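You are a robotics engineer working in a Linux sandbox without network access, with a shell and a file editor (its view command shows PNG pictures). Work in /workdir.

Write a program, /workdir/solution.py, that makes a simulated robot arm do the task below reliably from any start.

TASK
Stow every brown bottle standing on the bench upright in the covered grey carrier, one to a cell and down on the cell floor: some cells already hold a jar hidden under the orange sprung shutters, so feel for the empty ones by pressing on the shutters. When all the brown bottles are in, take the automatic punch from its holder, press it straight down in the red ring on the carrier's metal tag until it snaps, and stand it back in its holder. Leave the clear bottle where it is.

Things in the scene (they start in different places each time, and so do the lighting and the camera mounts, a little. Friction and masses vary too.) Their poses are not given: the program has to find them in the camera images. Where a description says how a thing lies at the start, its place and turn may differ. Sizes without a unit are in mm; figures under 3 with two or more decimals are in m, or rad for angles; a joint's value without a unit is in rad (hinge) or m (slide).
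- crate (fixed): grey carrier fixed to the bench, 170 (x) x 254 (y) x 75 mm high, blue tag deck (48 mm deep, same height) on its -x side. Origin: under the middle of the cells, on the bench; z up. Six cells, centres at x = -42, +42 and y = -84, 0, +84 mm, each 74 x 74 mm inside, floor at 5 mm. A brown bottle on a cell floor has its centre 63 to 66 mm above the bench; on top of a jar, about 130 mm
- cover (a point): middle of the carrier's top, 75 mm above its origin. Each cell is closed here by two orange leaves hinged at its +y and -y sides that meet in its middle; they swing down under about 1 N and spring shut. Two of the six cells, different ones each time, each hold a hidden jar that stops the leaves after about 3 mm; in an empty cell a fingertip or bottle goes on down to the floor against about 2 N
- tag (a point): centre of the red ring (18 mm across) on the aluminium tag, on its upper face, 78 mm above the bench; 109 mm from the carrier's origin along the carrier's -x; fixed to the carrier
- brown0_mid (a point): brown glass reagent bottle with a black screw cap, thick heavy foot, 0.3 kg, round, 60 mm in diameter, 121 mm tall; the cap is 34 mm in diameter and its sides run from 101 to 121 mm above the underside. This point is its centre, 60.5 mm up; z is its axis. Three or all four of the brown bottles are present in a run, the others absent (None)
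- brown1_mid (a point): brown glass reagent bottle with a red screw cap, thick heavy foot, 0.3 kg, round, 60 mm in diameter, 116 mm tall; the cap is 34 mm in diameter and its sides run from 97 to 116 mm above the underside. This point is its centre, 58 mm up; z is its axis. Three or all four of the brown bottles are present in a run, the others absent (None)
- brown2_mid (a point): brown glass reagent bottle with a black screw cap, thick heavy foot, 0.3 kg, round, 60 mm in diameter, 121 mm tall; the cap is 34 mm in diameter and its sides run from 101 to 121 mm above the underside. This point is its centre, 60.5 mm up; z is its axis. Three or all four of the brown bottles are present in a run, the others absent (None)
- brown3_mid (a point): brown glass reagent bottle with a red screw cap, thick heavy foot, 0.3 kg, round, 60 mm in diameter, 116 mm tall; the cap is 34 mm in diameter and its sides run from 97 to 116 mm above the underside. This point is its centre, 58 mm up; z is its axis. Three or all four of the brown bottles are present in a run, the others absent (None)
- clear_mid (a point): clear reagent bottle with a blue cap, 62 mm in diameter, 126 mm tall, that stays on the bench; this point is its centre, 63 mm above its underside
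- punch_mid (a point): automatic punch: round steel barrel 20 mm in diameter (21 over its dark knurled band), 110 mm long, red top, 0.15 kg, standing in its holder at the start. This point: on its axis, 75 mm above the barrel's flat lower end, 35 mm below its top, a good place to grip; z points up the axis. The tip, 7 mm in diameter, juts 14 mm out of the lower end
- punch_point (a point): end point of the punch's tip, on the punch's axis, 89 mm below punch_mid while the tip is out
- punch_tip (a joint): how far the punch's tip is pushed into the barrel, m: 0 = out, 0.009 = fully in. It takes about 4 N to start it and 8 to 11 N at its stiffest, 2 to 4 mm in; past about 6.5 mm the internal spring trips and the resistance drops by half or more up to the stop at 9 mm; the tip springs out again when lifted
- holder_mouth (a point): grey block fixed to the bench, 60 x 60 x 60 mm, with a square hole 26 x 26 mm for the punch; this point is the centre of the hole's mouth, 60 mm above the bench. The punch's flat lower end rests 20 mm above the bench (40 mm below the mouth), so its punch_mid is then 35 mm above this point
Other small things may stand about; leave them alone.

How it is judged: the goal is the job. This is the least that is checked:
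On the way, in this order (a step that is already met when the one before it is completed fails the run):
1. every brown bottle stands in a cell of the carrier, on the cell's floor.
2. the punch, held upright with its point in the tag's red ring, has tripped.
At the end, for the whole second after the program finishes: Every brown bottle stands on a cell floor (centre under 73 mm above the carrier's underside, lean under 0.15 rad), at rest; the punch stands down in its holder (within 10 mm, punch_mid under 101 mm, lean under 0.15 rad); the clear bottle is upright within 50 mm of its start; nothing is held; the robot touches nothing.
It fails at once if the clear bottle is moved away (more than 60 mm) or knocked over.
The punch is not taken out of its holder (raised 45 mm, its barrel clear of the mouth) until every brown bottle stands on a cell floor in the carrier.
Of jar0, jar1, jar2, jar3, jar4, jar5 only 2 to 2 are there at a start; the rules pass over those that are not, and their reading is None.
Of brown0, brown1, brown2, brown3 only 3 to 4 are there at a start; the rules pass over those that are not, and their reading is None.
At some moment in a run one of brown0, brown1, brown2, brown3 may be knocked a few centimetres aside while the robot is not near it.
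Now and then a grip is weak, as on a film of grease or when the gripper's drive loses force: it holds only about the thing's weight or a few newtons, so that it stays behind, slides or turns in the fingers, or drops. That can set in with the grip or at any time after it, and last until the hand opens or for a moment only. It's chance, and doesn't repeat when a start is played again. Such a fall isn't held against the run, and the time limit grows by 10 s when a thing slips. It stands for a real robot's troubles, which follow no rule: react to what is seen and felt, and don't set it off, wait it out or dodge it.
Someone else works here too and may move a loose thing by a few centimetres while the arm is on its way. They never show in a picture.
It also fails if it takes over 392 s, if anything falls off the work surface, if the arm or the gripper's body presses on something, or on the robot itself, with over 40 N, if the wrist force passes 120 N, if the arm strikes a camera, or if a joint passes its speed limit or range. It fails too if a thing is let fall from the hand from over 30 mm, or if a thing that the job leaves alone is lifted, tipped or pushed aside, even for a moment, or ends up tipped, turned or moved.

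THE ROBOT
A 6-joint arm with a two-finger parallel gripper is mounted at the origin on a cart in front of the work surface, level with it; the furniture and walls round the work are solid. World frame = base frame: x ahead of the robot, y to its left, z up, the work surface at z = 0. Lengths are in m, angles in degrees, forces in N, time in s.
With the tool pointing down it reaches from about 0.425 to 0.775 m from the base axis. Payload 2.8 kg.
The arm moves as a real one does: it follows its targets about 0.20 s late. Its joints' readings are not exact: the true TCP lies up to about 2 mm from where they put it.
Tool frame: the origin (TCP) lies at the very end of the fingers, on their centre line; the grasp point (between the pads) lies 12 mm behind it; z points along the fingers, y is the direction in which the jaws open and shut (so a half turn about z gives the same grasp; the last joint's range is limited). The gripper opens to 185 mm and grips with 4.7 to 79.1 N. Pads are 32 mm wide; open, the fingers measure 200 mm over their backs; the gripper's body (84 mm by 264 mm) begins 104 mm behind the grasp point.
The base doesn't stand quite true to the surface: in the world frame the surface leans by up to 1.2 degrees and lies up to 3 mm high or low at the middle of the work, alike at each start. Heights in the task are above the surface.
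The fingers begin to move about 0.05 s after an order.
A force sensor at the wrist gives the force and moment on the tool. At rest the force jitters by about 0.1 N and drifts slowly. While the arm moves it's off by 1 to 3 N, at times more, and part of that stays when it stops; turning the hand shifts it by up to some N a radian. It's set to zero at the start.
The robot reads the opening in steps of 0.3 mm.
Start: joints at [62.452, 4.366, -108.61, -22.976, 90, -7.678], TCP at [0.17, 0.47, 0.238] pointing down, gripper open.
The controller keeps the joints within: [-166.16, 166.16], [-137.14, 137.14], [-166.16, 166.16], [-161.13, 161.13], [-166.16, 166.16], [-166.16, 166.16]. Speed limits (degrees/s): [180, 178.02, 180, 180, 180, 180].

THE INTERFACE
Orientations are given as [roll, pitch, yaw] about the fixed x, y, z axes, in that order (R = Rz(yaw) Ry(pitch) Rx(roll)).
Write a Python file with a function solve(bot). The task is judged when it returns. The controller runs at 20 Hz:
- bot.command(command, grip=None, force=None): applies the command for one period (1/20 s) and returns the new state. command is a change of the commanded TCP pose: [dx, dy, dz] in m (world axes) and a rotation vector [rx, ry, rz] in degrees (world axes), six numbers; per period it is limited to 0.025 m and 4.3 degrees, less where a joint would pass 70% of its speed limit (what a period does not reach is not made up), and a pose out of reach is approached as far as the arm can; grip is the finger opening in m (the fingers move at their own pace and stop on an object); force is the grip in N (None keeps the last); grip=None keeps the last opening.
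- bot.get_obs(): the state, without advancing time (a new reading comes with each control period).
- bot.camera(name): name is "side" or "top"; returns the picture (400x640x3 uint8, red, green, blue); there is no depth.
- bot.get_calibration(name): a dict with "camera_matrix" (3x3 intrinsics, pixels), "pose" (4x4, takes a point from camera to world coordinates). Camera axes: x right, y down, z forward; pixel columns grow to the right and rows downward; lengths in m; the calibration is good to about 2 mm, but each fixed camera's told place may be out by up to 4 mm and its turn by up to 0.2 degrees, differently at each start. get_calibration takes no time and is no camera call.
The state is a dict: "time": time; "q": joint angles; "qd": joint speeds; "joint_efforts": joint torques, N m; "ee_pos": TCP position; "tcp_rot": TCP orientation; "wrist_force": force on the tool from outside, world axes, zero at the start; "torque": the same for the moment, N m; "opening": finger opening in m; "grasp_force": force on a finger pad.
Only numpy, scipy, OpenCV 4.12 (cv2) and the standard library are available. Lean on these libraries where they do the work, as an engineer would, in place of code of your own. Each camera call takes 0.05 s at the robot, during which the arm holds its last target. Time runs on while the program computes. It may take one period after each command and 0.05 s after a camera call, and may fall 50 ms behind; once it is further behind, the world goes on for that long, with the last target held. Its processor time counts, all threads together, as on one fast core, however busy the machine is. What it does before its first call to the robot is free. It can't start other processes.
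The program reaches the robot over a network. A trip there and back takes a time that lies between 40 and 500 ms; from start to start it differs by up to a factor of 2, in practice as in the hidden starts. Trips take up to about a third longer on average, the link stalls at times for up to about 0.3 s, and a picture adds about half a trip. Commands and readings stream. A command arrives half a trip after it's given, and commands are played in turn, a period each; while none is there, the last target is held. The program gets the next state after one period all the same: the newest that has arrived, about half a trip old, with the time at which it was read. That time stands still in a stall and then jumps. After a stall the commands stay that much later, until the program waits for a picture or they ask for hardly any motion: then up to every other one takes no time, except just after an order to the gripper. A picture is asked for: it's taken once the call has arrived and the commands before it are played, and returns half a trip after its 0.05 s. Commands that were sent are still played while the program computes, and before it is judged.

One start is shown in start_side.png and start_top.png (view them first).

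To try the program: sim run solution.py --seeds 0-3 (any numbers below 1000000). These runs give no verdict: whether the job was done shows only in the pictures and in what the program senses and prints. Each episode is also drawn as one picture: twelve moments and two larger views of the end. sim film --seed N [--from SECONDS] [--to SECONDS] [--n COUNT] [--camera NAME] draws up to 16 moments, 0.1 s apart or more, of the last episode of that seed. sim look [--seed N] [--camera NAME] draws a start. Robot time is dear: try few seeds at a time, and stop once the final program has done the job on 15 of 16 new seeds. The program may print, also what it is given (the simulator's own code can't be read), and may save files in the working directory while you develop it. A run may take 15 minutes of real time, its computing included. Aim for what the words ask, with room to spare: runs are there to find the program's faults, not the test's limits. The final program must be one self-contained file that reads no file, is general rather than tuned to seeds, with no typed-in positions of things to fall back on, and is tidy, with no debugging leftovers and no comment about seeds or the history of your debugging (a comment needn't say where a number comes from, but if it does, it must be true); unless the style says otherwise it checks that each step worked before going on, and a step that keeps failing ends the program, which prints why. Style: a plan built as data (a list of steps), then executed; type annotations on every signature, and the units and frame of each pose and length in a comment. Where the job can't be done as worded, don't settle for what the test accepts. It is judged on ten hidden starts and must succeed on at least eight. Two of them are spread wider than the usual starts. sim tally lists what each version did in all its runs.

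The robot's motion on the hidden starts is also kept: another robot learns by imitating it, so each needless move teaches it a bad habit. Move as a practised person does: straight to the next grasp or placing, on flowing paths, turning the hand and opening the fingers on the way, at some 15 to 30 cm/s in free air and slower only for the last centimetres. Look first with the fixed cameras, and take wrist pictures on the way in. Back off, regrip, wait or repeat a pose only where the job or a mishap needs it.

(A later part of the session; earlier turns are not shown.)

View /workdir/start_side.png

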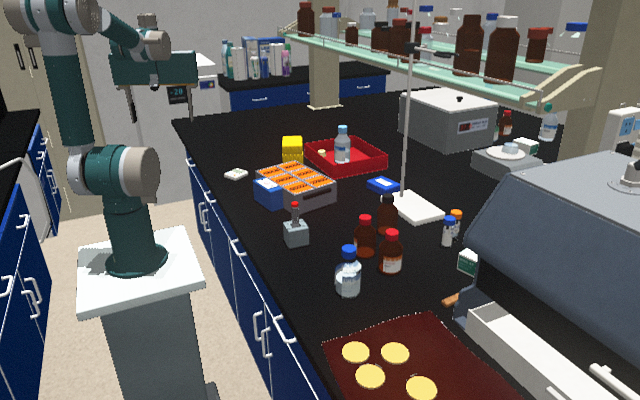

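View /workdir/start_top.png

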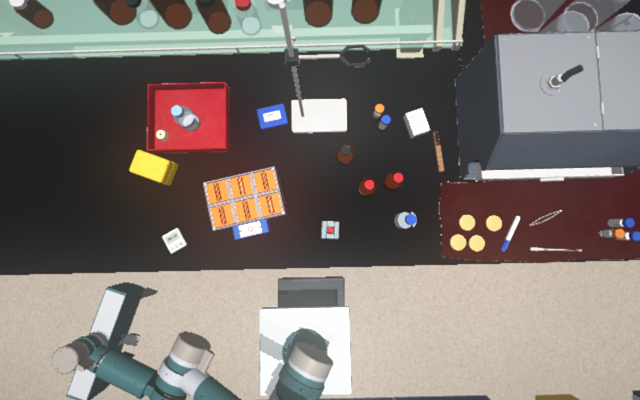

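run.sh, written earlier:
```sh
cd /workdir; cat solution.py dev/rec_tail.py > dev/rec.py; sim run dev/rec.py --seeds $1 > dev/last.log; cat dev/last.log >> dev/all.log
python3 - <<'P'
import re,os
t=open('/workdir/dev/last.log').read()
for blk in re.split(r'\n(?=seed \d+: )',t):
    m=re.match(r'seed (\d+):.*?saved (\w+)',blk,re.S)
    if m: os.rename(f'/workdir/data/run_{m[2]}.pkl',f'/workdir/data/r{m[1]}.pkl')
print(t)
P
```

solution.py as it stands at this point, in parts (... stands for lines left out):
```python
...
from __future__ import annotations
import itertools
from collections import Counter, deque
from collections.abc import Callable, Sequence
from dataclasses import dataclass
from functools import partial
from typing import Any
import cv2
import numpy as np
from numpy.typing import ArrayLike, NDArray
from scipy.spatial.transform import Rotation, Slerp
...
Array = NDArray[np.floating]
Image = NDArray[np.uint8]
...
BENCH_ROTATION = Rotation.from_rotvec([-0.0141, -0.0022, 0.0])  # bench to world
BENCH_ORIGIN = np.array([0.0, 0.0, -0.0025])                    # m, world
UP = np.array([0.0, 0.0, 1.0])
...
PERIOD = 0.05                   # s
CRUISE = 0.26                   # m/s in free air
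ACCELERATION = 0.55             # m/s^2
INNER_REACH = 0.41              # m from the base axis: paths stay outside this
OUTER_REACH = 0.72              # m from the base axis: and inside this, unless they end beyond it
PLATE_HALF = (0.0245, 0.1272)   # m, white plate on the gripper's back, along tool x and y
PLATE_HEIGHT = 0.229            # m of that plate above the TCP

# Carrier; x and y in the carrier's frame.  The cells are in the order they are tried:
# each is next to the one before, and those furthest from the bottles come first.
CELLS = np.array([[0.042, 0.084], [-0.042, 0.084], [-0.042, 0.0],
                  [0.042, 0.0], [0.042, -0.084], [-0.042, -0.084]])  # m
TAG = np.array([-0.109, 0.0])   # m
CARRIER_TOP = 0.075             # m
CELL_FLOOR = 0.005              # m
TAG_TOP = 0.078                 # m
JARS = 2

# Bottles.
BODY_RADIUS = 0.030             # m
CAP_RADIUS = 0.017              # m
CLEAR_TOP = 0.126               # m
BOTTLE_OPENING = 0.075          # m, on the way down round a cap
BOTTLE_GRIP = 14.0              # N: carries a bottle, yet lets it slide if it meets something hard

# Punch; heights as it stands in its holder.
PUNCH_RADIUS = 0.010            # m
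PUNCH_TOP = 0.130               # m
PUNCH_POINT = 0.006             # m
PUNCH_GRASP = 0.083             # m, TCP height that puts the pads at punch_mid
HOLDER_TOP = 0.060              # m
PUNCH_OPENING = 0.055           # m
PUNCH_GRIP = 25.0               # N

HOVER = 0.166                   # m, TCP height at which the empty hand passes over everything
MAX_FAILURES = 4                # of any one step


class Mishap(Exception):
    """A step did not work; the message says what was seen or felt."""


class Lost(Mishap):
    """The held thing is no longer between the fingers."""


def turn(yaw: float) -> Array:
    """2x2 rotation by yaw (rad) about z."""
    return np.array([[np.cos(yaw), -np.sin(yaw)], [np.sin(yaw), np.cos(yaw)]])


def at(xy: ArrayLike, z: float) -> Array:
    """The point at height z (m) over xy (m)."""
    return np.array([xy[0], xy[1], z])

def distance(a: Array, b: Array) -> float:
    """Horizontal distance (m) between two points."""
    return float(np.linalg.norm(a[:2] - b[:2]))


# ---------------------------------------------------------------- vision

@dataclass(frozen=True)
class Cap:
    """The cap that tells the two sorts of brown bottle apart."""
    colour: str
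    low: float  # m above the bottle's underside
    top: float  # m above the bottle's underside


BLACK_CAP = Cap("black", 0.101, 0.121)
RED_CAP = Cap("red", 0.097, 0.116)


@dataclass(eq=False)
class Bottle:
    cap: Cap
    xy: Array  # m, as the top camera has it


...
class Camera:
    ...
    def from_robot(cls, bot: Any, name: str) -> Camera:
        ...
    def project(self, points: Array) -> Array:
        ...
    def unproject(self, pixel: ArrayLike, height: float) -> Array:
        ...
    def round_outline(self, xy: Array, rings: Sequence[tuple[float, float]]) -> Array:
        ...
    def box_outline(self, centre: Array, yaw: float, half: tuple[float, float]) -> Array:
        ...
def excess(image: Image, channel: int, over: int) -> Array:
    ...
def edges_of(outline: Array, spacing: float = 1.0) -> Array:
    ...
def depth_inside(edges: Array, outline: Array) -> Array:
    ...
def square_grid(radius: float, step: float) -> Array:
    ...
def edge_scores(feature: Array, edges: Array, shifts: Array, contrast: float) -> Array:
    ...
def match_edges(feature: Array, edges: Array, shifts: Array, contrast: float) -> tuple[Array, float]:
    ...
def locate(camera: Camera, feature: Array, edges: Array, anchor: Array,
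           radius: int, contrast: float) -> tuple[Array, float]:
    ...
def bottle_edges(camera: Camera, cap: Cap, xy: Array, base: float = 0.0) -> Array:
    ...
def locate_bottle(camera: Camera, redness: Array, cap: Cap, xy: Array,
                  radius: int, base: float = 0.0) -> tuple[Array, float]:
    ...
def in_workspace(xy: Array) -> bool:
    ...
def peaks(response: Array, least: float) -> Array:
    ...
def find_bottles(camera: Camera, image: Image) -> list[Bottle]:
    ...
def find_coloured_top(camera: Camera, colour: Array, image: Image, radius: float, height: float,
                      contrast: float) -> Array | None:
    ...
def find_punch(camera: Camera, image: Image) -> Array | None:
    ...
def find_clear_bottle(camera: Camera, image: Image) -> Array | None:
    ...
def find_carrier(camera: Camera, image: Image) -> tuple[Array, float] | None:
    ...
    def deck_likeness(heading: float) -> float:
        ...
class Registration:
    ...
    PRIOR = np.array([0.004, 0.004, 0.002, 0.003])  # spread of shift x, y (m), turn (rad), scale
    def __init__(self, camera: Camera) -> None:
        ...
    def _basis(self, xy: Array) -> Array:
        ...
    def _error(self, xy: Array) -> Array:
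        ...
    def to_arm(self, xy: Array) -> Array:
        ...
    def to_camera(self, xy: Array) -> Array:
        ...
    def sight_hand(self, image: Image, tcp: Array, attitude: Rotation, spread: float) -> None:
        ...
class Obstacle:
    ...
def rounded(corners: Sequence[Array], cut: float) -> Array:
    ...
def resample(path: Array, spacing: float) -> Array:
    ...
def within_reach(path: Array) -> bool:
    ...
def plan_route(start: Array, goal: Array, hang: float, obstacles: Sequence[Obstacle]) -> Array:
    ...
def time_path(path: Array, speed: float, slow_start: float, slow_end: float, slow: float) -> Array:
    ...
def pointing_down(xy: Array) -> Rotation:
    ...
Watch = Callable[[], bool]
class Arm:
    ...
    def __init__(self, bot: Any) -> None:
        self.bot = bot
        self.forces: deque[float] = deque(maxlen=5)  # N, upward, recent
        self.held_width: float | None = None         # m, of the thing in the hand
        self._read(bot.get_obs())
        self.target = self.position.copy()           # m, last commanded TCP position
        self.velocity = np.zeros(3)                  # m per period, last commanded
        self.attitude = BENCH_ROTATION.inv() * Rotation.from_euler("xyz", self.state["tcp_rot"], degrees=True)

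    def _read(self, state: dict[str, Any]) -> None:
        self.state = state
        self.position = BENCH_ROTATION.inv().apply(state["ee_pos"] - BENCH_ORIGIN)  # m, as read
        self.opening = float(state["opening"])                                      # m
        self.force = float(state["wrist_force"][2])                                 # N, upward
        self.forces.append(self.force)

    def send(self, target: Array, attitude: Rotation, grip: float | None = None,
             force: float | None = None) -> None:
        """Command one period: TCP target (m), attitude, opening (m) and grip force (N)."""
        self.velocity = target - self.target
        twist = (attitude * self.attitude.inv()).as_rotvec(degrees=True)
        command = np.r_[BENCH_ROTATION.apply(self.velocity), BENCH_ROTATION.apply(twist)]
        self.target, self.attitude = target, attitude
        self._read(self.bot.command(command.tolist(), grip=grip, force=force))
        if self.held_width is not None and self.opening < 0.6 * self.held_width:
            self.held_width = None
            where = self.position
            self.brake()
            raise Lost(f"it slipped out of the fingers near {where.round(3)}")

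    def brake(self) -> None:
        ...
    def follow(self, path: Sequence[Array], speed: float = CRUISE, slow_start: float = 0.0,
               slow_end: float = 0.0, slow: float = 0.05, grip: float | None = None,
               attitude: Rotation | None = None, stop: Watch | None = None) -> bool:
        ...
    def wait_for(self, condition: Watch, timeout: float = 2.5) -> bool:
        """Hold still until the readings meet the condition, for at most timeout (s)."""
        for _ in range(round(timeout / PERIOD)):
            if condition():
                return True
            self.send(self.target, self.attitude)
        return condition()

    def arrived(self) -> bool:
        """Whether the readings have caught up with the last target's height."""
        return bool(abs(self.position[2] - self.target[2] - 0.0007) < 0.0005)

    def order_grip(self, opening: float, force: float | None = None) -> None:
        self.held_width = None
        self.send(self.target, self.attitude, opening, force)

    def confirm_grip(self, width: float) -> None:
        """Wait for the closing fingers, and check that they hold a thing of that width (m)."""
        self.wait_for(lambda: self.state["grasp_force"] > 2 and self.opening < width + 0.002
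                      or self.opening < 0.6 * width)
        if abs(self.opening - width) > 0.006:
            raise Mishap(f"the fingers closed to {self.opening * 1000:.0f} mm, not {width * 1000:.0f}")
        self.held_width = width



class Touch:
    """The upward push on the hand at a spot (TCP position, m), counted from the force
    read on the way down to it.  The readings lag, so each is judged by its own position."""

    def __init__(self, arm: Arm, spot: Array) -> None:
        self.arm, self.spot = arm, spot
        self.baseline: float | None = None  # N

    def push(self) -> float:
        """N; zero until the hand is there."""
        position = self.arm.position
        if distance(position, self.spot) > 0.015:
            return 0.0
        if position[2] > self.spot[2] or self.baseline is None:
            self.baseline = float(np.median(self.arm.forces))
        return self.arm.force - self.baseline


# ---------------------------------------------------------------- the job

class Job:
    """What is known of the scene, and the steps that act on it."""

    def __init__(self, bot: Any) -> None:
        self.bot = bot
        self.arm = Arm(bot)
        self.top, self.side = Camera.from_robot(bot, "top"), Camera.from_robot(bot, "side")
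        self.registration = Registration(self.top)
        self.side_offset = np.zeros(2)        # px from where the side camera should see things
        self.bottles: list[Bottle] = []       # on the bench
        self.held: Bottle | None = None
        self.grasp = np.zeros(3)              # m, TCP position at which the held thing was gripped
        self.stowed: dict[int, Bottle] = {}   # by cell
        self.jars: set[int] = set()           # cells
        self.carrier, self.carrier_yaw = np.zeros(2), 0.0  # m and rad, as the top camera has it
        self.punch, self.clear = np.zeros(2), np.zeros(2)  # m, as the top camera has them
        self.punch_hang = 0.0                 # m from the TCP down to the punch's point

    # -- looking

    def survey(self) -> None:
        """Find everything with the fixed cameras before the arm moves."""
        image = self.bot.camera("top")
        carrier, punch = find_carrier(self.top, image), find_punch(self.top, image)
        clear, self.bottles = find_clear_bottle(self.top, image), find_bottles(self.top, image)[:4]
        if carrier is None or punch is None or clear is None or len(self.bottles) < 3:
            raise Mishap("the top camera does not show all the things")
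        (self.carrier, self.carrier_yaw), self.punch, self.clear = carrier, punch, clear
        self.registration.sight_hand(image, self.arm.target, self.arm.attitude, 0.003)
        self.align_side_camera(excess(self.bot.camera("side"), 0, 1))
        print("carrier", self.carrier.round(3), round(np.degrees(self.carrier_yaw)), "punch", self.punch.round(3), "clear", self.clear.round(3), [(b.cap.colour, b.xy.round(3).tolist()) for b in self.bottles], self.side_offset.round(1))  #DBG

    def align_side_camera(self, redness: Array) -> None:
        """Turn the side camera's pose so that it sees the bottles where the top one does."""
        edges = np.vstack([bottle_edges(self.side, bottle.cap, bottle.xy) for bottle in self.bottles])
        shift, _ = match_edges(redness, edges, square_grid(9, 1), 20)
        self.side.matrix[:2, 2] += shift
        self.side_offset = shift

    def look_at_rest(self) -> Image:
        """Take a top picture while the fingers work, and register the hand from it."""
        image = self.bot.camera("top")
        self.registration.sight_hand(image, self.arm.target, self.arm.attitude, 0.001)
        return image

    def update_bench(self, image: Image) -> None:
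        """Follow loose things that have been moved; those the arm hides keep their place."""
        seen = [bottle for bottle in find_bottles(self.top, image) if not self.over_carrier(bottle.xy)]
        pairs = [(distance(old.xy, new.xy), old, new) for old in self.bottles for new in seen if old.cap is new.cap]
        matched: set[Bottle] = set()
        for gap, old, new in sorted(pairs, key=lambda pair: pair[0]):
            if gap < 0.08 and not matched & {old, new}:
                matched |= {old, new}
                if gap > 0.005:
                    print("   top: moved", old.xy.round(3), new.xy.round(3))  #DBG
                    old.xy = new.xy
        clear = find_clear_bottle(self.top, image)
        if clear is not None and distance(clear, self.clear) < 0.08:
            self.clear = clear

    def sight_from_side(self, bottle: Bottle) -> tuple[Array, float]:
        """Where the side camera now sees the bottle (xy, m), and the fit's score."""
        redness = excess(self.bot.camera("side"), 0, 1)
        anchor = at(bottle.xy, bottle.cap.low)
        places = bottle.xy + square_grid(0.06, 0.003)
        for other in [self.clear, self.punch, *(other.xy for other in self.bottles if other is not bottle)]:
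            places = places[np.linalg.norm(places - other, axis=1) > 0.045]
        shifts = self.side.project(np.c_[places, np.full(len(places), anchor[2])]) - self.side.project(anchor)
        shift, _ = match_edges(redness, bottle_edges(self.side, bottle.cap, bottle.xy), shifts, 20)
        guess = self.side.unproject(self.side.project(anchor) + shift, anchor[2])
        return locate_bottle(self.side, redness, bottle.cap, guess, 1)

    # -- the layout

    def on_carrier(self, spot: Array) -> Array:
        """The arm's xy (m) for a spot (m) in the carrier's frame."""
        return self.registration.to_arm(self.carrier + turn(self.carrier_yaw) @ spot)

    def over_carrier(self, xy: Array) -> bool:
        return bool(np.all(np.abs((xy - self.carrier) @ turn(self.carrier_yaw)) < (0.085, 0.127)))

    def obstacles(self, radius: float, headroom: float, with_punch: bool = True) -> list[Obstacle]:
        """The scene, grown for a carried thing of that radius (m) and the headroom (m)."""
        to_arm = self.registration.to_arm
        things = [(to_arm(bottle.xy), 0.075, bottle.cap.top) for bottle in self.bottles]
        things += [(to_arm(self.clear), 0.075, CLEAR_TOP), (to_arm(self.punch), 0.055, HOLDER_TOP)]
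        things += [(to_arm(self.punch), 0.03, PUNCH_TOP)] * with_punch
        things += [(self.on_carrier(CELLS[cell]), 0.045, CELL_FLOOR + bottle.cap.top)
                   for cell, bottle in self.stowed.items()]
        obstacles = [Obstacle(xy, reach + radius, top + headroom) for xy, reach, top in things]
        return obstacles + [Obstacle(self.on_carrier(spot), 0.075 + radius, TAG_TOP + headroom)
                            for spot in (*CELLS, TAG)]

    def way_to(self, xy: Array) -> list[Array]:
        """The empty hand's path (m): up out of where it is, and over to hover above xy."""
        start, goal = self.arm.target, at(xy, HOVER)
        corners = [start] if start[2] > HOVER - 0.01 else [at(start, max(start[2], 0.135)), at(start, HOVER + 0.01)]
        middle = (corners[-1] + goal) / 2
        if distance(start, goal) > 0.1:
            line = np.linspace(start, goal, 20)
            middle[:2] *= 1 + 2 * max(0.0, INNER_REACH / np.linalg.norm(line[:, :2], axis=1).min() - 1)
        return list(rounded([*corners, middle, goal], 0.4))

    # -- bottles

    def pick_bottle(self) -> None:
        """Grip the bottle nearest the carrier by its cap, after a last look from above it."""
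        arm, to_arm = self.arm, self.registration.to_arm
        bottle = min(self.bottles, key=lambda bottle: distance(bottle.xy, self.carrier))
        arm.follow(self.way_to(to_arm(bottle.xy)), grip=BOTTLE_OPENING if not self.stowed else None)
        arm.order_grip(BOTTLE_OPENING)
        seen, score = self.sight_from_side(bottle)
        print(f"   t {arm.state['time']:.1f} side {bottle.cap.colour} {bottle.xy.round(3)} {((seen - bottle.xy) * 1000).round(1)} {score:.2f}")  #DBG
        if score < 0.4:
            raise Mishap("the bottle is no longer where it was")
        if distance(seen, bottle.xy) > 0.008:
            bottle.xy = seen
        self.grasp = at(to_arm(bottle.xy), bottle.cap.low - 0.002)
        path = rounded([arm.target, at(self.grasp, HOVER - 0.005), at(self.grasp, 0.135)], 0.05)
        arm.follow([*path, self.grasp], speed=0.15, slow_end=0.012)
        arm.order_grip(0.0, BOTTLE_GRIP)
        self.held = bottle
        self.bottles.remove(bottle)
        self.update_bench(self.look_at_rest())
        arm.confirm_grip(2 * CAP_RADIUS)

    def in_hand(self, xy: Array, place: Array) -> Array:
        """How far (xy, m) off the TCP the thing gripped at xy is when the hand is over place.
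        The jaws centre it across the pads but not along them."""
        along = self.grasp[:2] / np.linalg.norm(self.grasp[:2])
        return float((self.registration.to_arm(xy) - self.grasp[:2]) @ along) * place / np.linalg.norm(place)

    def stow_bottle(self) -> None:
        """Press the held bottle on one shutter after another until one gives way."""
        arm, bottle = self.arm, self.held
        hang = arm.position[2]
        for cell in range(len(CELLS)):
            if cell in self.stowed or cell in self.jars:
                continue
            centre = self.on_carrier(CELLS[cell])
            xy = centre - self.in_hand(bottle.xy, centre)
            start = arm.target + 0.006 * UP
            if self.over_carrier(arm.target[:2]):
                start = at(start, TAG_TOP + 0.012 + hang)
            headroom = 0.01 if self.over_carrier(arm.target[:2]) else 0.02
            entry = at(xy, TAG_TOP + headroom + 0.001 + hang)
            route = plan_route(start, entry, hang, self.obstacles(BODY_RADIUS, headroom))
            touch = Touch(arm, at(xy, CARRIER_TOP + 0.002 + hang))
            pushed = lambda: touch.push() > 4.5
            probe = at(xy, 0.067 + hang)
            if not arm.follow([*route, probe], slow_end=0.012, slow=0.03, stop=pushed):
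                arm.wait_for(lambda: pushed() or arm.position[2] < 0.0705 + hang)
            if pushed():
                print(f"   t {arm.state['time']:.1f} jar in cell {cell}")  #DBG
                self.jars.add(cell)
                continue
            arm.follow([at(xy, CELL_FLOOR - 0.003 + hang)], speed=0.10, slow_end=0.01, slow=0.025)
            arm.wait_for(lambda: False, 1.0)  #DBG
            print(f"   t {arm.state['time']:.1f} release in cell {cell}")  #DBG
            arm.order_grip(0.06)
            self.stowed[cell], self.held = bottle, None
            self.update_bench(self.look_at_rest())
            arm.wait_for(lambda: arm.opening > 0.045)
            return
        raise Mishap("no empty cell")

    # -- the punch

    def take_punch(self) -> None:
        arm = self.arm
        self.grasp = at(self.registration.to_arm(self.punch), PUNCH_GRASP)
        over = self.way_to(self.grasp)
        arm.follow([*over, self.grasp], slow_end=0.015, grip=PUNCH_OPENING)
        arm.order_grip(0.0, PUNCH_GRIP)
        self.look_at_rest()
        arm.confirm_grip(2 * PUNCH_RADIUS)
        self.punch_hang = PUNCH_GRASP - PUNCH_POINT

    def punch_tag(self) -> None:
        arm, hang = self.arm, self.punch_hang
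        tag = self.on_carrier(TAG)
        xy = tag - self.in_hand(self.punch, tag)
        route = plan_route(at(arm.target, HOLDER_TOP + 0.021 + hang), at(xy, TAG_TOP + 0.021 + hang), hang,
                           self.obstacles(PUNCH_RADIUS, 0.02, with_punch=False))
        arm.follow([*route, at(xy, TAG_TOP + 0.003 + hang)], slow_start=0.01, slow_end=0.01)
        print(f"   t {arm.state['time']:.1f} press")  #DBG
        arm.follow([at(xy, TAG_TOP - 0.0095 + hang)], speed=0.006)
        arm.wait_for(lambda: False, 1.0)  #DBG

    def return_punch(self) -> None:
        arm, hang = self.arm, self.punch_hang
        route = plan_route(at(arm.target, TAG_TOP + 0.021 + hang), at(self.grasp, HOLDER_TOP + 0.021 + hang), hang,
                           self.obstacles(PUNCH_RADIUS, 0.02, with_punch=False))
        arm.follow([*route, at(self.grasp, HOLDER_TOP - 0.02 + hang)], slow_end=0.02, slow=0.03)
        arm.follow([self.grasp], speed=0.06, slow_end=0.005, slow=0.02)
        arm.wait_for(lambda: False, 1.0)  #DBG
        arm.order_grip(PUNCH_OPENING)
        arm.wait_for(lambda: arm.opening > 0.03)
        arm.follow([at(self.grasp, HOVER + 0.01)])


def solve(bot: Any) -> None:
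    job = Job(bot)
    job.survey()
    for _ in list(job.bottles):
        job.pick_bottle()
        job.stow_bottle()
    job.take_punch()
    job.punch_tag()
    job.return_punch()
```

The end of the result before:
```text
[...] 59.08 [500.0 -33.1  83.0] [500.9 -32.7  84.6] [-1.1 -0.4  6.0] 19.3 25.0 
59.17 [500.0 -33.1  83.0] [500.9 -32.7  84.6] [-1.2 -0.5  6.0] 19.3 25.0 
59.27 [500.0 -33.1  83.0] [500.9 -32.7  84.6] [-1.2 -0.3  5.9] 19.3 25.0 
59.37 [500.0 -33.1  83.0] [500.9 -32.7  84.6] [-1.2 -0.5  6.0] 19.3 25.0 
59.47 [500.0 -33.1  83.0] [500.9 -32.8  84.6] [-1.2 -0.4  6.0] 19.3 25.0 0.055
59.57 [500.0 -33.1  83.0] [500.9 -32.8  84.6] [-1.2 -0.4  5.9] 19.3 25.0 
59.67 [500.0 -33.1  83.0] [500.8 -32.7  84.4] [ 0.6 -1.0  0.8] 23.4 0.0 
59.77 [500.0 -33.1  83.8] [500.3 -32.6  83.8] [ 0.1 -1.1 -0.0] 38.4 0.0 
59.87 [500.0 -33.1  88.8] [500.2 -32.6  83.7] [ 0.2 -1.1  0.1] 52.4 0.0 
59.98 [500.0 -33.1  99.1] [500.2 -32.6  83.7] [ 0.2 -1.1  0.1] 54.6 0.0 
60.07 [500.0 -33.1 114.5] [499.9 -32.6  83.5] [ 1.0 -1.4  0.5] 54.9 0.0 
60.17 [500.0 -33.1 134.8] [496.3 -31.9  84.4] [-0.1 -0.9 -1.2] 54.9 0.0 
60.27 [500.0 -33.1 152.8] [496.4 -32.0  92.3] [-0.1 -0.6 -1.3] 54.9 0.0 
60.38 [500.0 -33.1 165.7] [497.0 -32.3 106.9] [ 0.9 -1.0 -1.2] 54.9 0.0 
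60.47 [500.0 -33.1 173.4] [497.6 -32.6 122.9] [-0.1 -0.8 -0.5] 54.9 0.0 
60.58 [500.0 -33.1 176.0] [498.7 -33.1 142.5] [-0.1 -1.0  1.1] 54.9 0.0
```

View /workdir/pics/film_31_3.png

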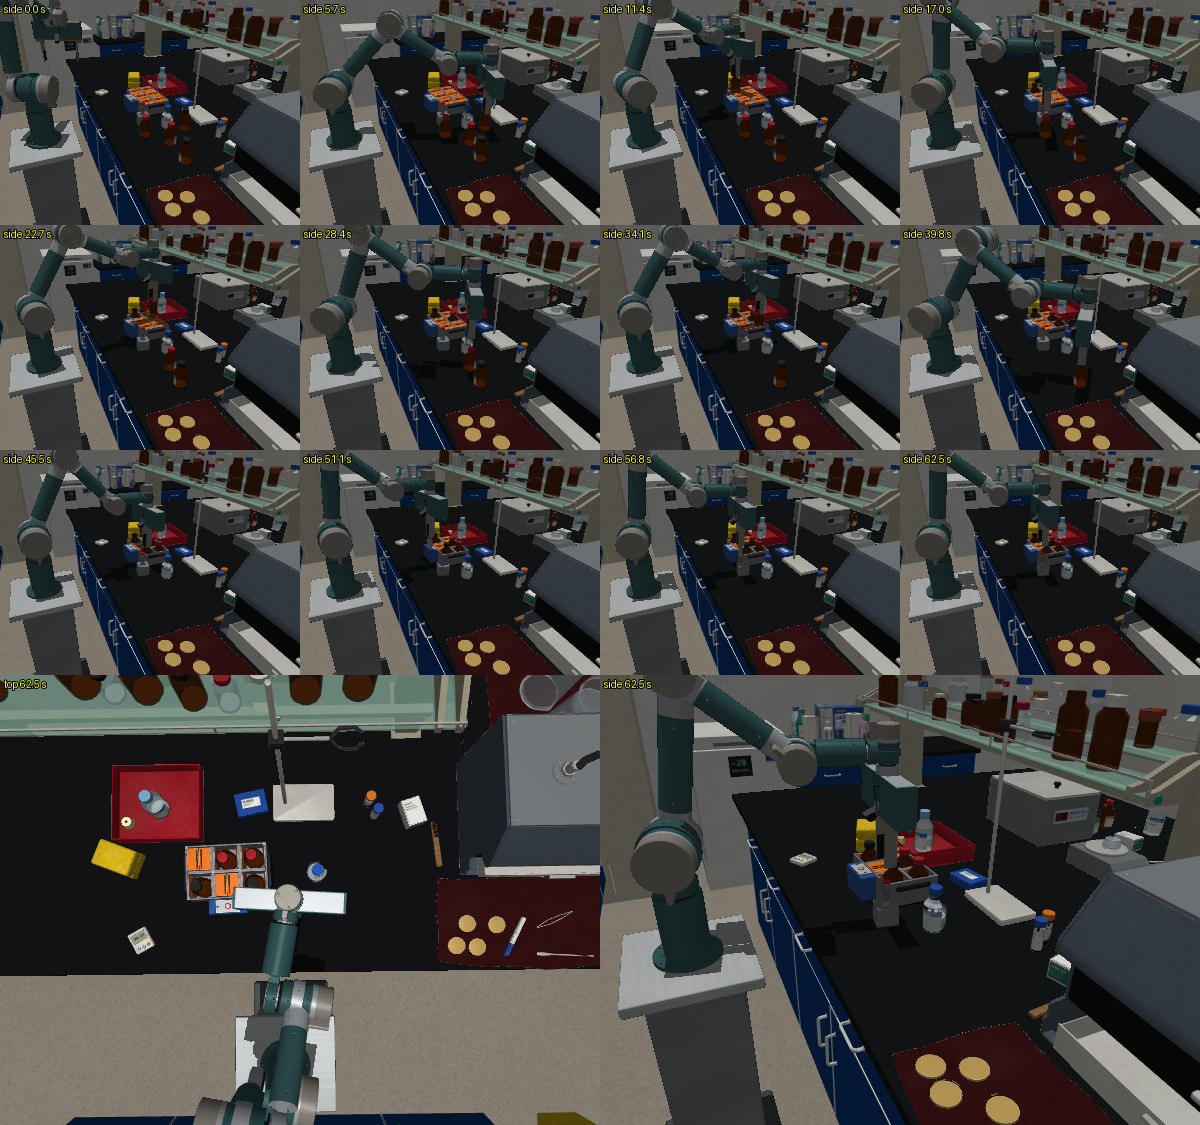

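```bash
cd /workdir; cat > dev/t5.py <<'E'
import pickle,sys,time; sys.path.insert(0,'/workdir')
from solution import *
import io,contextlib
np.set_printoptions(precision=1,suppress=True,linewidth=200)
class B:
    def __init__(s,d): s.d=d
    def get_calibration(s,n): return s.d[n+'_cal']
    def get_obs(s): return s.d['obs']
    def camera(s,n): return s.d[n]
rng=np.random.default_rng(0);E=[];S=[]
for s in range(24):
    d=pickle.load(open(f'/workdir/data/s{s}.pkl','rb'));j=Job(B(d))
    with contextlib.redirect_stdout(io.StringIO()): j.survey()
    d['side']=d['side2']
    for b in j.bottles:
        true=b.xy.copy();es=[]
        for k in range(7):
            a=rng.uniform(0,6.28);b.xy=true+(k>0)*rng.uniform(.02,.05)*np.array([np.cos(a),np.sin(a)])
            t=time.time();p,sc=j.sight_from_side(b);t=time.time()-t;es.append(np.linalg.norm(p-true)*1000)
        b.xy=true;E.append(es);S.append(sc)
        if max(es)>4.5 or sc<.55: print(s,b.cap.colour,np.array(es),round(sc,2))
print(np.percentile(E,[50,90,99]),np.min(S),t)
E
python3 dev/t5.py
```

```text
2 black [2.  2.  1.9 1.9 1.9 1.9 1.9] 0.5
4 black [4.5 4.4 4.5 4.5 4.5 4.3 4.5] 0.53
5 black [2. 2. 2. 2. 2. 2. 2.] 0.42
6 red [4.5 4.6 4.5 4.5 4.5 4.5 4.6] 0.68
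6 black [1.4 1.5 1.2 1.4 1.2 1.4 1.3] 0.51
7 black [1.9 1.9 1.9 1.9 1.9 1.9 1.9] 0.52
13 black [4.4 4.4 4.4 4.4 4.4 4.3 4.3] 0.47
18 black [7.5 7.4 7.6 7.5 7.6 7.5 7.6] 0.49
[1.2 3.3 7.4] 0.42305371165275574 0.004755973815917969
```

```bash
cd /workdir; python3 - <<'E'
s=open('solution.py').read()
a=s.index("# ---------------------------------------------------------------- the job")
s=s[:a]+'''# ---------------------------------------------------------------- the job

class Job:
    """What is known of the scene, and the steps that act on it.  Things' xy are kept as the
    top camera has them and are turned into the arm's when they are used."""

    def __init__(self, bot: Any) -> None:
        self.bot = bot
        self.arm = Arm(bot)
        self.aside = self.arm.target.copy()   # m, TCP position at which the arm hides nothing
        self.top, self.side = Camera.from_robot(bot, "top"), Camera.from_robot(bot, "side")
        self.registration = Registration(self.top)
        self.carrier = np.zeros(2)            # m, origin
        self.carrier_yaw = 0.0                # rad
        self.punch = np.zeros(2)              # m, in its holder
        self.clear = np.zeros(2)              # m, the clear bottle
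        self.bottles: list[Bottle] = []       # still to be picked up
        self.held: Bottle | None = None
        self.stowed: dict[int, Bottle] = {}   # by cell
        self.jars: set[int] = set()           # cells
        self.grasp = np.zeros(3)              # m, TCP position of the last grip
        self.hang = 0.0                       # m from the TCP down to the held thing's lowest point
        self.surveyed = self.punch_out = self.snapped = False

    # -- looking

    def survey(self) -> None:
        """Find everything with the fixed cameras before the arm moves."""
        image = self.bot.camera("top")
        carrier, punch = find_carrier(self.top, image), find_punch(self.top, image)
        clear, self.bottles = find_clear_bottle(self.top, image), find_bottles(self.top, image)[:4]
        if carrier is None or punch is None or clear is None or len(self.bottles) < 3:
            raise Mishap("the top camera does not show all the things")
        (self.carrier, self.carrier_yaw), self.punch, self.clear = carrier, punch, clear
        self.registration.sight_hand(image, self.arm.target, self.arm.attitude, 0.003)
        # Shift the side camera's centre so that it sees the bottles where the top one does.
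        edges = np.vstack([bottle_edges(self.side, bottle.cap, bottle.xy) for bottle in self.bottles])
        redness = excess(self.bot.camera("side"), 0, 1)
        self.side.matrix[:2, 2] += match_edges(redness, edges, square_grid(9, 1), 20)[0]
        self.surveyed = True
        print("carrier", self.carrier.round(3), round(np.degrees(self.carrier_yaw)), "punch", self.punch.round(3), "clear", self.clear.round(3), [(b.cap.colour, b.xy.round(3).tolist()) for b in self.bottles])  #DBG

    def look_while_fingers_move(self) -> None:
        """Register the resting hand, and follow the loose things that have been moved.
        Those that the arm hides keep their place."""
        image = self.bot.camera("top")
        self.registration.sight_hand(image, self.arm.target, self.arm.attitude, 0.001)
        pairs = [(distance(old.xy, new.xy), old, new) for new in find_bottles(self.top, image)
                 for old in self.bottles if old.cap is new.cap and not self.over_carrier(new.xy)]
        matched: set[Bottle] = set()
        for gap, old, new in sorted(pairs, key=lambda pair: pair[0]):
            if gap < 0.08 and distance(new.xy, self.arm.target) > BODY_RADIUS and not matched & {old, new}:
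                matched |= {old, new}
                if gap > 0.006:
                    print("   top: moved", old.xy.round(3), new.xy.round(3))  #DBG
                    old.xy = new.xy
        clear = find_clear_bottle(self.top, image)
        if clear is not None and distance(clear, self.clear) < 0.08:
            self.clear = clear

    def sight_from_side(self, bottle: Bottle) -> tuple[Array, float]:
        """Where the side camera now sees the bottle (xy, m), and the fit's score."""
        redness = excess(self.bot.camera("side"), 0, 1)
        anchor = at(bottle.xy, bottle.base + bottle.cap.low)
        places = bottle.xy + square_grid(0.066, 0.003)
        for other in [self.clear, self.punch, *(other.xy for other in self.bottles if other is not bottle)]:
            places = places[np.linalg.norm(places - other, axis=1) > 0.045]
        shifts = self.side.project(np.c_[places, np.full(len(places), anchor[2])]) - self.side.project(anchor)
        shift, _ = match_edges(redness, bottle_edges(self.side, bottle.cap, bottle.xy, bottle.base), shifts, 20)
        guess = self.side.unproject(self.side.project(anchor) + shift, anchor[2])
        return locate_bottle(self.side, redness, bottle.cap, guess, 1, bottle.base)

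    def punch_stands_in_holder(self) -> bool:
        """Whether the side camera sees the punch's red top where it belongs."""
        outline = self.side.round_outline(self.punch, [(PUNCH_TOP - 0.012, PUNCH_RADIUS), (PUNCH_TOP, PUNCH_RADIUS)])
        image = self.bot.camera("side")
        shift, score = match_edges(np.minimum(excess(image, 0, 1), 255 - 2.0 * image[..., 1]).astype(np.float32),
                                   edges_of(outline), square_grid(3, 1), 60)
        print("   punch seen", shift.round(1), round(score, 2))  #DBG
        return score > 0.45

    # -- the layout

    def on_carrier(self, spot: Array) -> Array:
        """The arm's xy (m) for a spot (m) in the carrier's frame."""
        return self.registration.to_arm(self.carrier + turn(self.carrier_yaw) @ spot)

    def over_carrier(self, xy: Array, margin: float = 0.0) -> bool:
        local = (xy[:2] - self.carrier) @ turn(self.carrier_yaw)
        return bool(np.all(np.abs(local) < np.add((0.085, 0.127), margin)))

    def obstacles(self, radius: float, headroom: float) -> list[Obstacle]:
        """The scene, grown by a carried thing's radius and the headroom it needs (m).
        Loose things get extra room in case they are moved meanwhile."""
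        to_arm = self.registration.to_arm
        things = [(to_arm(bottle.xy), 0.075, bottle.base + bottle.cap.top) for bottle in self.bottles]
        things += [(to_arm(self.clear), 0.075, CLEAR_TOP), (to_arm(self.punch), 0.055, HOLDER_TOP)]
        if not self.punch_out:
            things.append((to_arm(self.punch), 0.03, PUNCH_TOP))
        things += [(self.on_carrier(CELLS[cell]), 0.045, CELL_FLOOR + bottle.cap.top)
                   for cell, bottle in self.stowed.items()]
        things += [(self.on_carrier(spot), 0.075, TAG_TOP) for spot in (*CELLS, TAG)]
        return [Obstacle(xy, reach + radius, top + headroom) for xy, reach, top in things]

    def way_to(self, goal: Array, down_to: float | None = None) -> list[Array]:
        """The empty hand's path (m): up out of where it is and over to the goal, and on
        round the corner straight down to a height (m) if one is given."""
        start = self.arm.target
        corners = [start]
        if start[2] < goal[2] - 0.01:
            corners = [at(start, max(start[2], goal[2] - 0.03)), at(start, goal[2] + 0.01)]
        middle = (corners[-1] + goal) / 2
        nearest = np.linalg.norm(np.linspace(start, goal, 20)[:, :2], axis=1).min()
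        middle[:2] *= 1 + 2 * max(0.0, INNER_REACH / nearest - 1) * (distance(start, goal) > 0.2)
        if down_to is None:
            return list(rounded([*corners, middle, goal], 0.4))
        return [*rounded([*corners, middle, goal + 0.01 * UP, goal - 0.02 * UP], 0.4), at(goal, down_to)]

    def aim(self, gripped_at: Array, place: Array) -> Array:
        """The TCP's xy (m) that puts the thing gripped at an xy (m) over the place (m).
        The jaws have centred it across the pads, but not along them."""
        along = self.grasp[:2] / np.linalg.norm(self.grasp[:2])
        offset = (self.registration.to_arm(gripped_at) - self.grasp[:2]) @ along
        return place * (1 - offset / np.linalg.norm(place))

    # -- bottles

    def pick_bottle(self) -> None:
        """Grip the bottle nearest the carrier by its cap, after a last look from above it."""
        arm, to_arm = self.arm, self.registration.to_arm
        bottle = min(self.bottles, key=lambda bottle: distance(bottle.xy, self.carrier))
        hover = at(to_arm(bottle.xy), HOVER + bottle.base)
        arm.follow(self.way_to(hover), grip=BOTTLE_OPENING)
        seen, score = self.sight_from_side(bottle)
        print(f"   t {arm.state['time']:.1f} side {bottle.cap.colour} {bottle.xy.round(3)} {((seen - bottle.xy) * 1000).round(1)} {score:.2f}")  #DBG
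        if score < 0.33:
            raise Mishap("the bottle is no longer where it was")
        if distance(seen, bottle.xy) > 0.01:
            bottle.xy = seen
        self.grasp = at(to_arm(bottle.xy), bottle.base + bottle.cap.low - 0.002)
        path = rounded([hover, at(self.grasp, hover[2] - 0.005), at(self.grasp, hover[2] - 0.03)], 0.05)
        arm.follow([*path, self.grasp], speed=0.15, slow_end=0.012)
        arm.order_grip(0.0, BOTTLE_GRIP)
        self.held = bottle
        self.bottles.remove(bottle)
        self.look_while_fingers_move()
        arm.confirm_grip(2 * CAP_RADIUS)
        self.hang = arm.position[2] - bottle.base

    def stow_bottle(self) -> None:
        """Press the held bottle on one shutter after another, and stand it in the first
        cell whose shutter gives way."""
        for cell in range(len(CELLS)):
            if cell in self.stowed or cell in self.jars:
                continue
            if self.lower_into(cell):
                self.arm.order_grip(0.06)
                self.stowed[cell], self.held = self.held, None
                self.look_while_fingers_move()
                self.arm.confirm_release(2 * CAP_RADIUS)
                return
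            self.jars.add(cell)
            print(f"   t {self.arm.state['time']:.1f} jar in cell {cell}")  #DBG
        self.jars.clear()
        raise Mishap("every free cell felt full")

    def lower_into(self, cell: int) -> bool:
        """Take the held bottle down to the cell's floor; False if something stops it."""
        arm, hang = self.arm, self.hang
        xy = self.aim(self.held.xy, self.on_carrier(CELLS[cell]))
        headroom = 0.008 if self.over_carrier(arm.target) else 0.022
        route = plan_route(arm.target + 0.006 * UP, at(xy, TAG_TOP + 0.008 + hang), hang,
                           self.obstacles(BODY_RADIUS, headroom))
        touch = Touch(arm, at(xy, CARRIER_TOP + 0.002 + hang))
        # The arm is stiff and its readings are late, so the press goes only a few mm deep.
        arm.follow([*route, at(xy, SHUTTER_TOP - 0.006 + hang)], slow_end=0.012, slow=0.03)
        arm.wait_for(lambda: touch.push() > JAR_PUSH or touch.height() < SHUTTER_TOP - 0.003 + hang)
        print(f"   probe z {(arm.position[2]-hang)*1000:.1f} push {touch.push():.1f}")  #DBG
        if touch.push() > JAR_PUSH:
            return False
        if not arm.follow([at(xy, CELL_FLOOR - 0.003 + hang)], speed=0.10, slow_end=0.008, slow=0.03,
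                          stop=lambda: touch.push() > 2 * JAR_PUSH):
            arm.wait_for(lambda: touch.push() > 2 * JAR_PUSH or touch.height() < CELL_FLOOR + 0.002 + hang)
        print(f"   t {arm.state['time']:.1f} cell {cell} floor z {(arm.position[2]-hang)*1000:.1f} push {touch.push():.1f}")  #DBG
        return touch.height() < CELL_FLOOR + self.held.cap.top  # the fingers still have the cap

    def recover_bottle(self, mishap: Mishap) -> None:
        """After a failed pick or a slip: open the hand and find the bottle again."""
        if self.arm.held_width is not None:
            return
        self.arm.order_grip(BOTTLE_OPENING)
        bottle, self.held = self.held, None
        if bottle is not None:
            self.bottles.append(bottle)
        if isinstance(mishap, Lost) and not self.over_carrier(mishap.where, BODY_RADIUS):
            bottle.xy, bottle.base = self.registration.to_camera(mishap.where), 0.0
            bottle.xy, score = self.sight_from_side(bottle)
            print("   lost, side", bottle.xy.round(3), round(score, 2))  #DBG
            if score > 0.6:
                return
        self.look_again()

    def look_again(self) -> None:
        """Move the arm aside and find every bottle that is not yet stowed."""
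        self.arm.follow(self.way_to(self.aside))
        image = self.bot.camera("top")
        found = [bottle for bottle in find_bottles(self.top, image) if not self.over_carrier(bottle.xy)]
        if len(found) < len(self.bottles):
            raise Mishap("a bottle is not standing on the bench")
        self.bottles = found

    # -- the punch

    def take_punch(self) -> None:
        arm = self.arm
        self.grasp = at(self.registration.to_arm(self.punch), PUNCH_GRASP)
        arm.follow(self.way_to(at(self.grasp, HOVER), PUNCH_GRASP), slow_end=0.012, grip=PUNCH_OPENING)
        arm.order_grip(0.0, PUNCH_GRIP)
        arm.confirm_grip(2 * PUNCH_RADIUS)
        self.hang = arm.position[2] - PUNCH_POINT
        self.punch_out = True

    def carry_punch(self, leave: float, goal: Array) -> list[Array]:
        """The TCP's path (m) that lifts the punch's point straight up past the height leave (m)
        and brings it down on the goal (m)."""
        start = at(self.arm.target, leave + 0.008 + self.hang)
        return list(plan_route(start, goal + self.hang * UP, self.hang, self.obstacles(PUNCH_RADIUS, 0.035)))

    def punch_tag(self) -> None:
        """Press the punch in the ring until it has snapped and come up against its stop."""
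        arm, hang = self.arm, self.hang
        xy = self.aim(self.punch, self.on_carrier(TAG))
        touch = Touch(arm, at(xy, TAG_TOP + 0.003 + hang))

        def bottomed() -> bool:
            return touch.push() > PUNCH_BOTTOMED

        route = self.carry_punch(HOLDER_TOP, at(xy, TAG_TOP + 0.015))
        if not arm.follow([*route, at(xy, TAG_TOP - PUNCH_STROKE - 0.005 + hang)],
                          slow_start=0.006, slow_end=PUNCH_STROKE + 0.008, slow=0.025, stop=bottomed):
            arm.wait_for(bottomed, 1.8)
        print(f"   t {arm.state['time']:.1f} pressed z {(arm.position[2]-hang)*1000:.1f} push {touch.push():.1f}")  #DBG
        self.snapped = bottomed()
        self.hang = max(arm.position[2] - TAG_TOP + PUNCH_STROKE, HOLDER_TOP) if self.snapped else hang
        if not self.snapped:
            raise Mishap("the punch did not snap")

    def return_punch(self) -> None:
        """Stand the punch back where it was gripped, feeling for the hole's rim on the way."""
        arm, hang = self.arm, self.hang
        path = self.carry_punch(TAG_TOP, at(self.grasp, HOLDER_TOP + 0.012))
        ring = [turn(angle) @ (0.0035, 0) for angle in np.radians([0, 180, 90, 270, 45, 225, 135, 315])]
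        for offset in [np.zeros(2), *ring]:
            xy = self.grasp[:2] + offset
            touch = Touch(arm, at(xy, HOLDER_TOP - 0.008 + hang))
            if not arm.follow([*path, at(xy, HOLDER_TOP - 0.008 + hang), at(xy, PUNCH_POINT - 0.003 + hang)],
                              slow_end=0.06, slow=0.045, stop=lambda: touch.push() > 6):
                arm.wait_for(lambda: touch.push() > 6 or touch.height() < PUNCH_POINT + 0.001 + hang)
            print(f"   t {arm.state['time']:.1f} holder z {(arm.position[2]-hang)*1000:.1f} push {touch.push():.1f}")  #DBG
            if touch.height() < PUNCH_POINT + 0.015 + hang:
                break
            path = [at(xy, HOLDER_TOP - 0.006 + hang)]
        else:
            raise Mishap("the punch does not go into its holder")
        arm.order_grip(PUNCH_OPENING)
        arm.confirm_release(2 * PUNCH_RADIUS)
        arm.follow([at(xy, HOVER + 0.01)], slow_start=0.004)
        if not self.punch_stands_in_holder():
            raise Mishap("the punch is not standing in its holder")
        self.punch_out = False

    def recover_punch(self, mishap: Mishap) -> None:
        """Get the punch back into its holder, so that it can be gripped afresh."""
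        if self.arm.held_width is not None:
            self.return_punch()
            return
        self.arm.order_grip(PUNCH_OPENING)
        self.arm.follow([at(self.arm.target, max(self.arm.target[2], HOVER + 0.01))])
        if not self.punch_stands_in_holder():
            raise Mishap("the punch has fallen")
        self.punch_out = False


# ---------------------------------------------------------------- the plan

@dataclass(frozen=True)
class Step:
    name: str
    action: Callable[[], None]              # raises Mishap if its own check fails
    done: Callable[[], bool]                # whether the step is not, or no longer, needed
    recover: Callable[[Mishap], None]       # gets ready for another try


def make_plan(job: Job) -> list[Step]:
    def stowed(count: int) -> bool:
        return len(job.stowed) >= count or (not job.bottles and job.held is None)

    def picked(count: int) -> bool:
        return job.held is not None or stowed(count)

    plan = [Step("survey the bench", job.survey, lambda: job.surveyed, lambda mishap: None)]
    for n in range(1, len(CELLS) - JARS + 1):
        plan += [Step(f"pick up bottle {n}", job.pick_bottle, partial(picked, n), job.recover_bottle),
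                 Step(f"stow bottle {n}", job.stow_bottle, partial(stowed, n), job.recover_bottle)]
    return plan + [
        Step("take the punch", job.take_punch, lambda: job.punch_out or job.snapped, job.recover_punch),
        Step("punch the tag", job.punch_tag, lambda: job.snapped, job.recover_punch),
        Step("put the punch back", job.return_punch, lambda: not job.punch_out, job.recover_punch)]


def execute(plan: Sequence[Step]) -> None:
    """Do the first step that is still needed, until none is or one keeps failing."""
    failures: Counter[str] = Counter()
    while (step := next((step for step in plan if not step.done()), None)) is not None:
        try:
            step.action()
        except Mishap as mishap:
            failures[step.name] += 1
            print(f"Could not {step.name}: {mishap}.")
            if failures[step.name] >= MAX_FAILURES:
                print(f"Stopping: that step has failed {MAX_FAILURES} times.")
                return
            try:
                step.recover(mishap)
            except Mishap as reason:
                print(f"Stopping: {reason}.")
                return
    print("The bottles are stowed, the tag is punched and the punch is back in its holder.")


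def solve(bot: Any) -> None:
    execute(make_plan(Job(bot)))
'''
s=s.replace('''    """The held thing is no longer between the fingers."""
''','''    """The held thing is no longer between the fingers."""

    def __init__(self, where: Array) -> None:
        super().__init__(f"it slipped out of the fingers near {where.round(3)}")
        self.where = where  # m, TCP position
''').replace('''raise Lost(f"it slipped out of the fingers near {where.round(3)}")''','raise Lost(where)')
s=s.replace("    xy: Array  # m, as the top camera has it\n","    xy: Array          # m, as the top camera has it\n    base: float = 0.0  # m, height of its underside\n")
a=s.index("    def arrived(");b=s.index("    def order_grip")
s=s[:a]+s[b:]
s=s.replace('''        self.held_width = width

''','''        self.held_width = width

    def confirm_release(self, width: float) -> None:
        """Wait until the opening fingers are clear of a thing of that width (m)."""
        if not self.wait_for(lambda: self.opening > width + 0.008):
            raise Mishap("the fingers did not open")
''')
s=s.replace('''    def push(self) -> float:
        """N; zero until the hand is there."""
        position = self.arm.position
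        if distance(position, self.spot) > 0.015:
            return 0.0
        if position[2] > self.spot[2] or self.baseline is None:
            self.baseline = float(np.median(self.arm.forces))
        return self.arm.force - self.baseline
''','''    def height(self) -> float:
        """The TCP's height (m) as read; infinite until the hand is over the spot."""
        return float(self.arm.position[2]) if distance(self.arm.position, self.spot) < 0.015 else np.inf

    def push(self) -> float:
        """N; zero until the hand is over the spot."""
        if self.height() == np.inf:
            return 0.0
        free = [force for position, force in self.arm.history
                if position[2] > self.spot[2] and distance(position, self.spot) < 0.1]
        if free:
            self.baseline = float(np.median(free[-7:]))
        return self.arm.force - self.baseline
''').replace("self.baseline: float | None = None  # N","self.baseline = arm.force  # N")
s=s.replace("self.forces: deque[float] = deque(maxlen=5)  # N, upward, recent","self.history: deque[tuple[Array, float]] = deque(maxlen=60)  # position and force, as read").replace("self.forces.append(self.force)","self.history.append((self.position, self.force))")
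s=s.replace("CELL_FLOOR = ","SHUTTER_TOP = 0.073             # m\nCELL_FLOOR = ").replace("JARS = 2\n","JARS = 2\nJAR_PUSH = 4.8                  # N, more than the shutters alone push back with\n")
s=s.replace("PUNCH_OPENING = ","PUNCH_STROKE = 0.009            # m\nPUNCH_BOTTOMED = 12.5           # N, more than its spring ever pushes back with\nPUNCH_OPENING = ").replace("PUNCH_GRIP = 25.0 ","PUNCH_GRIP = 30.0 ")
open('solution.py','w').write(s)
E
bash dev/run.sh 0-2
```

```text
seed 0: ran (56.74 s)
  peaks (forces smoothed over 0.04 s; joint_speed as a share of its limit): {'wrist_N': 18.46, 'joint_speed': 0.33}; upsets: ['brown0 knocked at 52.8 s']
  printed:
       hand [0.17  0.466 0.246] err [2.7 1. ] pred [0. 0.] score 0.52
    carrier [0.67  0.148] 348 punch [ 0.605 -0.072] clear [ 0.505 -0.381] [('red', [0.64, -0.201]), ('red', [0.607, -0.368]), ('black', [0.48, -0.127]), ('black', [0.518, -0.289])]
       t 3.6 side black [ 0.48  -0.127] [ 2.4 -0.6] 0.85
       hand [ 0.478 -0.128  0.099] err [3.8 1.3] pred [1.6 0.6] score 0.77
       probe z 69.8 push 2.7
       t 10.0 cell 0 floor z 5.8 push -0.2
       hand [0.727 0.221 0.103] err [3.7 3. ] pred [3.5 1.3] score 0.72
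       t 12.9 side red [ 0.64  -0.201] [1.1 2. ] 0.87
       hand [ 0.636 -0.202  0.095] err [4.4 0.6] pred [3.9 1.7] score 0.77
       probe z 69.9 push 2.7
       t 19.7 cell 1 floor z 6.4 push 0.6
       hand [0.644 0.237 0.098] err [3.7 3.1] pred [3.7 2.2] score 0.73
       t 23.1 side black [ 0.518 -0.289] [-0.6  0.2] 0.69
       hand [ 0.514 -0.29   0.099] err [3.2 0.2] pred [3.9 1. ] score 0.76
       probe z 73.2 push 17.7
       t 28.7 jar in cell 2
       probe z 69.7 push 3.6
       t 32.0 cell 3 floor z 5.4 push 8.3
       hand [0.707 0.137 0.102] err [3.4 2.3] pred [4.  2.2] score 0.60
       t 35.2 side red [ 0.607 -0.368] [-1.8 -0.7] 0.88
       hand [ 0.603 -0.368  0.095] err [ 3.8 -0.5] pred [4.  0.6] score 0.75
       probe z 73.2 push 9.2
       t 40.0 jar in cell 4
       probe z 69.6 push 2.1
       t 43.2 cell 5 floor z 6.3 push 0.1
       hand [0.608 0.073 0.098] err [3.6 2.9] pred [3.6 1.8] score 0.69
       t 49.7 pressed z 68.3 push 14.2
       t 53.3 holder z 6.9 push -0.1
       punch seen [1.2 0.1] 0.89
    The bottles are stowed, the tag is punched and the punch is back in its holder.
    saved 7b352e
seed 1: ran (61.85 s)
  peaks (forces smoothed over 0.04 s; joint_speed as a share of its limit): {'wrist_N': 28.11, 'joint_speed': 0.3}; upsets: ['brown2 knocked at 48.8 s']
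  printed:
       hand [0.17  0.466 0.246] err [-3.2  2.8] pred [0. 0.] score 0.55
    carrier [0.493 0.279] 11 punch [ 0.413 -0.087] clear [ 0.682 -0.069] [('red', [0.403, -0.348]), ('red', [0.604, -0.118]), ('black', [0.531, -0.236]), ('black', [0.586, -0.375])]
       t 4.0 side red [ 0.604 -0.118] [-1.1  0.8] 0.77
       hand [ 0.606 -0.12   0.095] err [-1.1  5.3] pred [-1.8  1.6] score 0.78
       probe z 69.7 push 2.0
       t 10.9 cell 0 floor z 5.4 push 0.3
       hand [0.52  0.365 0.099] err [-2.8  7.3] pred [-1.6  4.6] score 0.75
       t 14.7 side black [ 0.531 -0.236] [1.4 0.5] 0.86
       hand [ 0.532 -0.242  0.099] err [-1.3  4.8] pred [-1.4  5.2] score 0.79
       probe z 77.4 push 15.1
       t 20.2 jar in cell 1
       probe z 69.5 push 2.6
       t 23.3 cell 2 floor z 8.9 push 15.7
       hand [0.455 0.264 0.102] err [-2.2  6.6] pred [-2.3  6. ] score 0.64
       t 27.0 side red [ 0.403 -0.348] [-0.1 -0.1] 0.90
       hand [ 0.404 -0.353  0.095] err [-1.5  4.6] pred [-1.6  4.5] score 0.71
       probe z 69.9 push 2.1
       t 34.4 cell 3 floor z 6.2 push 0.7
       hand [0.537 0.28  0.098] err [-2.5  7.1] pred [-2.1  6.4] score 0.75
       t 38.3 side black [ 0.586 -0.375] [1.5 0.2] 0.85
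       hand [ 0.587 -0.38   0.099] err [-1.   4.4] pred [-1.   4.8] score 0.78
       probe z 73.0 push 7.5
       t 43.7 jar in cell 4
       probe z 69.6 push 2.8
       t 46.9 cell 5 floor z 6.1 push -0.1
       hand [0.471 0.182 0.103] err [-3.   6.2] pred [-2.2  6.2] score 0.64
       t 54.1 pressed z 68.3 push 14.3
       t 58.0 holder z 6.6 push 14.2
       punch seen [ 0.4 -0.8] 0.93
    The bottles are stowed, the tag is punched and the punch is back in its holder.
    saved c8b3f1
seed 2: ran (58.2 s)
  peaks (forces smoothed over 0.04 s; joint_speed as a share of its limit): {'wrist_N': 21.25, 'joint_speed': 0.25}; upsets: ['brown0 was moved 19 mm at 5.2 s']
  printed:
       hand [0.17  0.466 0.246] err [1.5 1.3] pred [0. 0.] score 0.57
    carrier [0.528 0.198] 350 punch [ 0.448 -0.17 ] clear [ 0.679 -0.08 ] [('red', [0.566, -0.133]), ('red', [0.367, -0.39]), ('black', [0.629, -0.21]), ('black', [0.594, -0.305])]
       t 3.9 side red [ 0.566 -0.133] [-0.6 -1.9] 0.89
       hand [ 0.565 -0.133  0.095] err [3.9 1.8] pred [0.9 0.7] score 0.72
       probe z 69.2 push 2.2
       t 10.2 cell 0 floor z 6.6 push 0.6
       hand [0.583 0.272 0.099] err [3.2 5.2] pred [3.3 1.9] score 0.74
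       top: moved [ 0.594 -0.305] [ 0.611 -0.315]
       t 13.3 side black [ 0.629 -0.21 ] [0.7 1.1] 0.62
       hand [ 0.625 -0.212  0.099] err [4.8 0.9] pred [3.8 2.4] score 0.76
       probe z 69.8 push 2.4
       t 20.3 cell 1 floor z 5.6 push 1.0
       hand [0.499 0.285 0.102] err [2.7 5. ] pred [3.1 3.7] score 0.72
       t 23.9 side black [ 0.611 -0.315] [-2.1  0.1] 0.78
       hand [ 0.607 -0.316  0.099] err [4.  1.1] pred [4.3 1.2] score 0.74
       probe z 72.9 push 14.3
       t 29.3 jar in cell 2
       probe z 69.3 push 2.1
       t 32.6 cell 3 floor z 6.2 push 0.3
       hand [0.566 0.186 0.102] err [3.8 3.9] pred [3.4 3.8] score 0.75
       t 36.2 side red [ 0.367 -0.39 ] [0.9 0.6] 0.89
       hand [ 0.364 -0.39   0.095] err [3.8 1.6] pred [3.  0.5] score 0.68
       probe z 69.7 push 1.8
       t 42.9 cell 4 floor z 6.4 push 0.3
       hand [0.551 0.104 0.098] err [3.3 3.8] pred [3.6 3.4] score 0.70
       t 50.5 pressed z 68.3 push 15.1
       t 54.6 holder z 6.6 push 16.2
       punch seen [0.9 0.3] 0.83
    The bottles are stowed, the tag is punched and the punch is back in its holder.
    saved 2d73d3
seed 0 drawn, picture: /workdir/pics/film_34_0.png
seed 1 drawn, picture: /workdir/pics/film_34_1.png
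seed 2 drawn, picture: /workdir/pics/film_34_2.png
3 run
```

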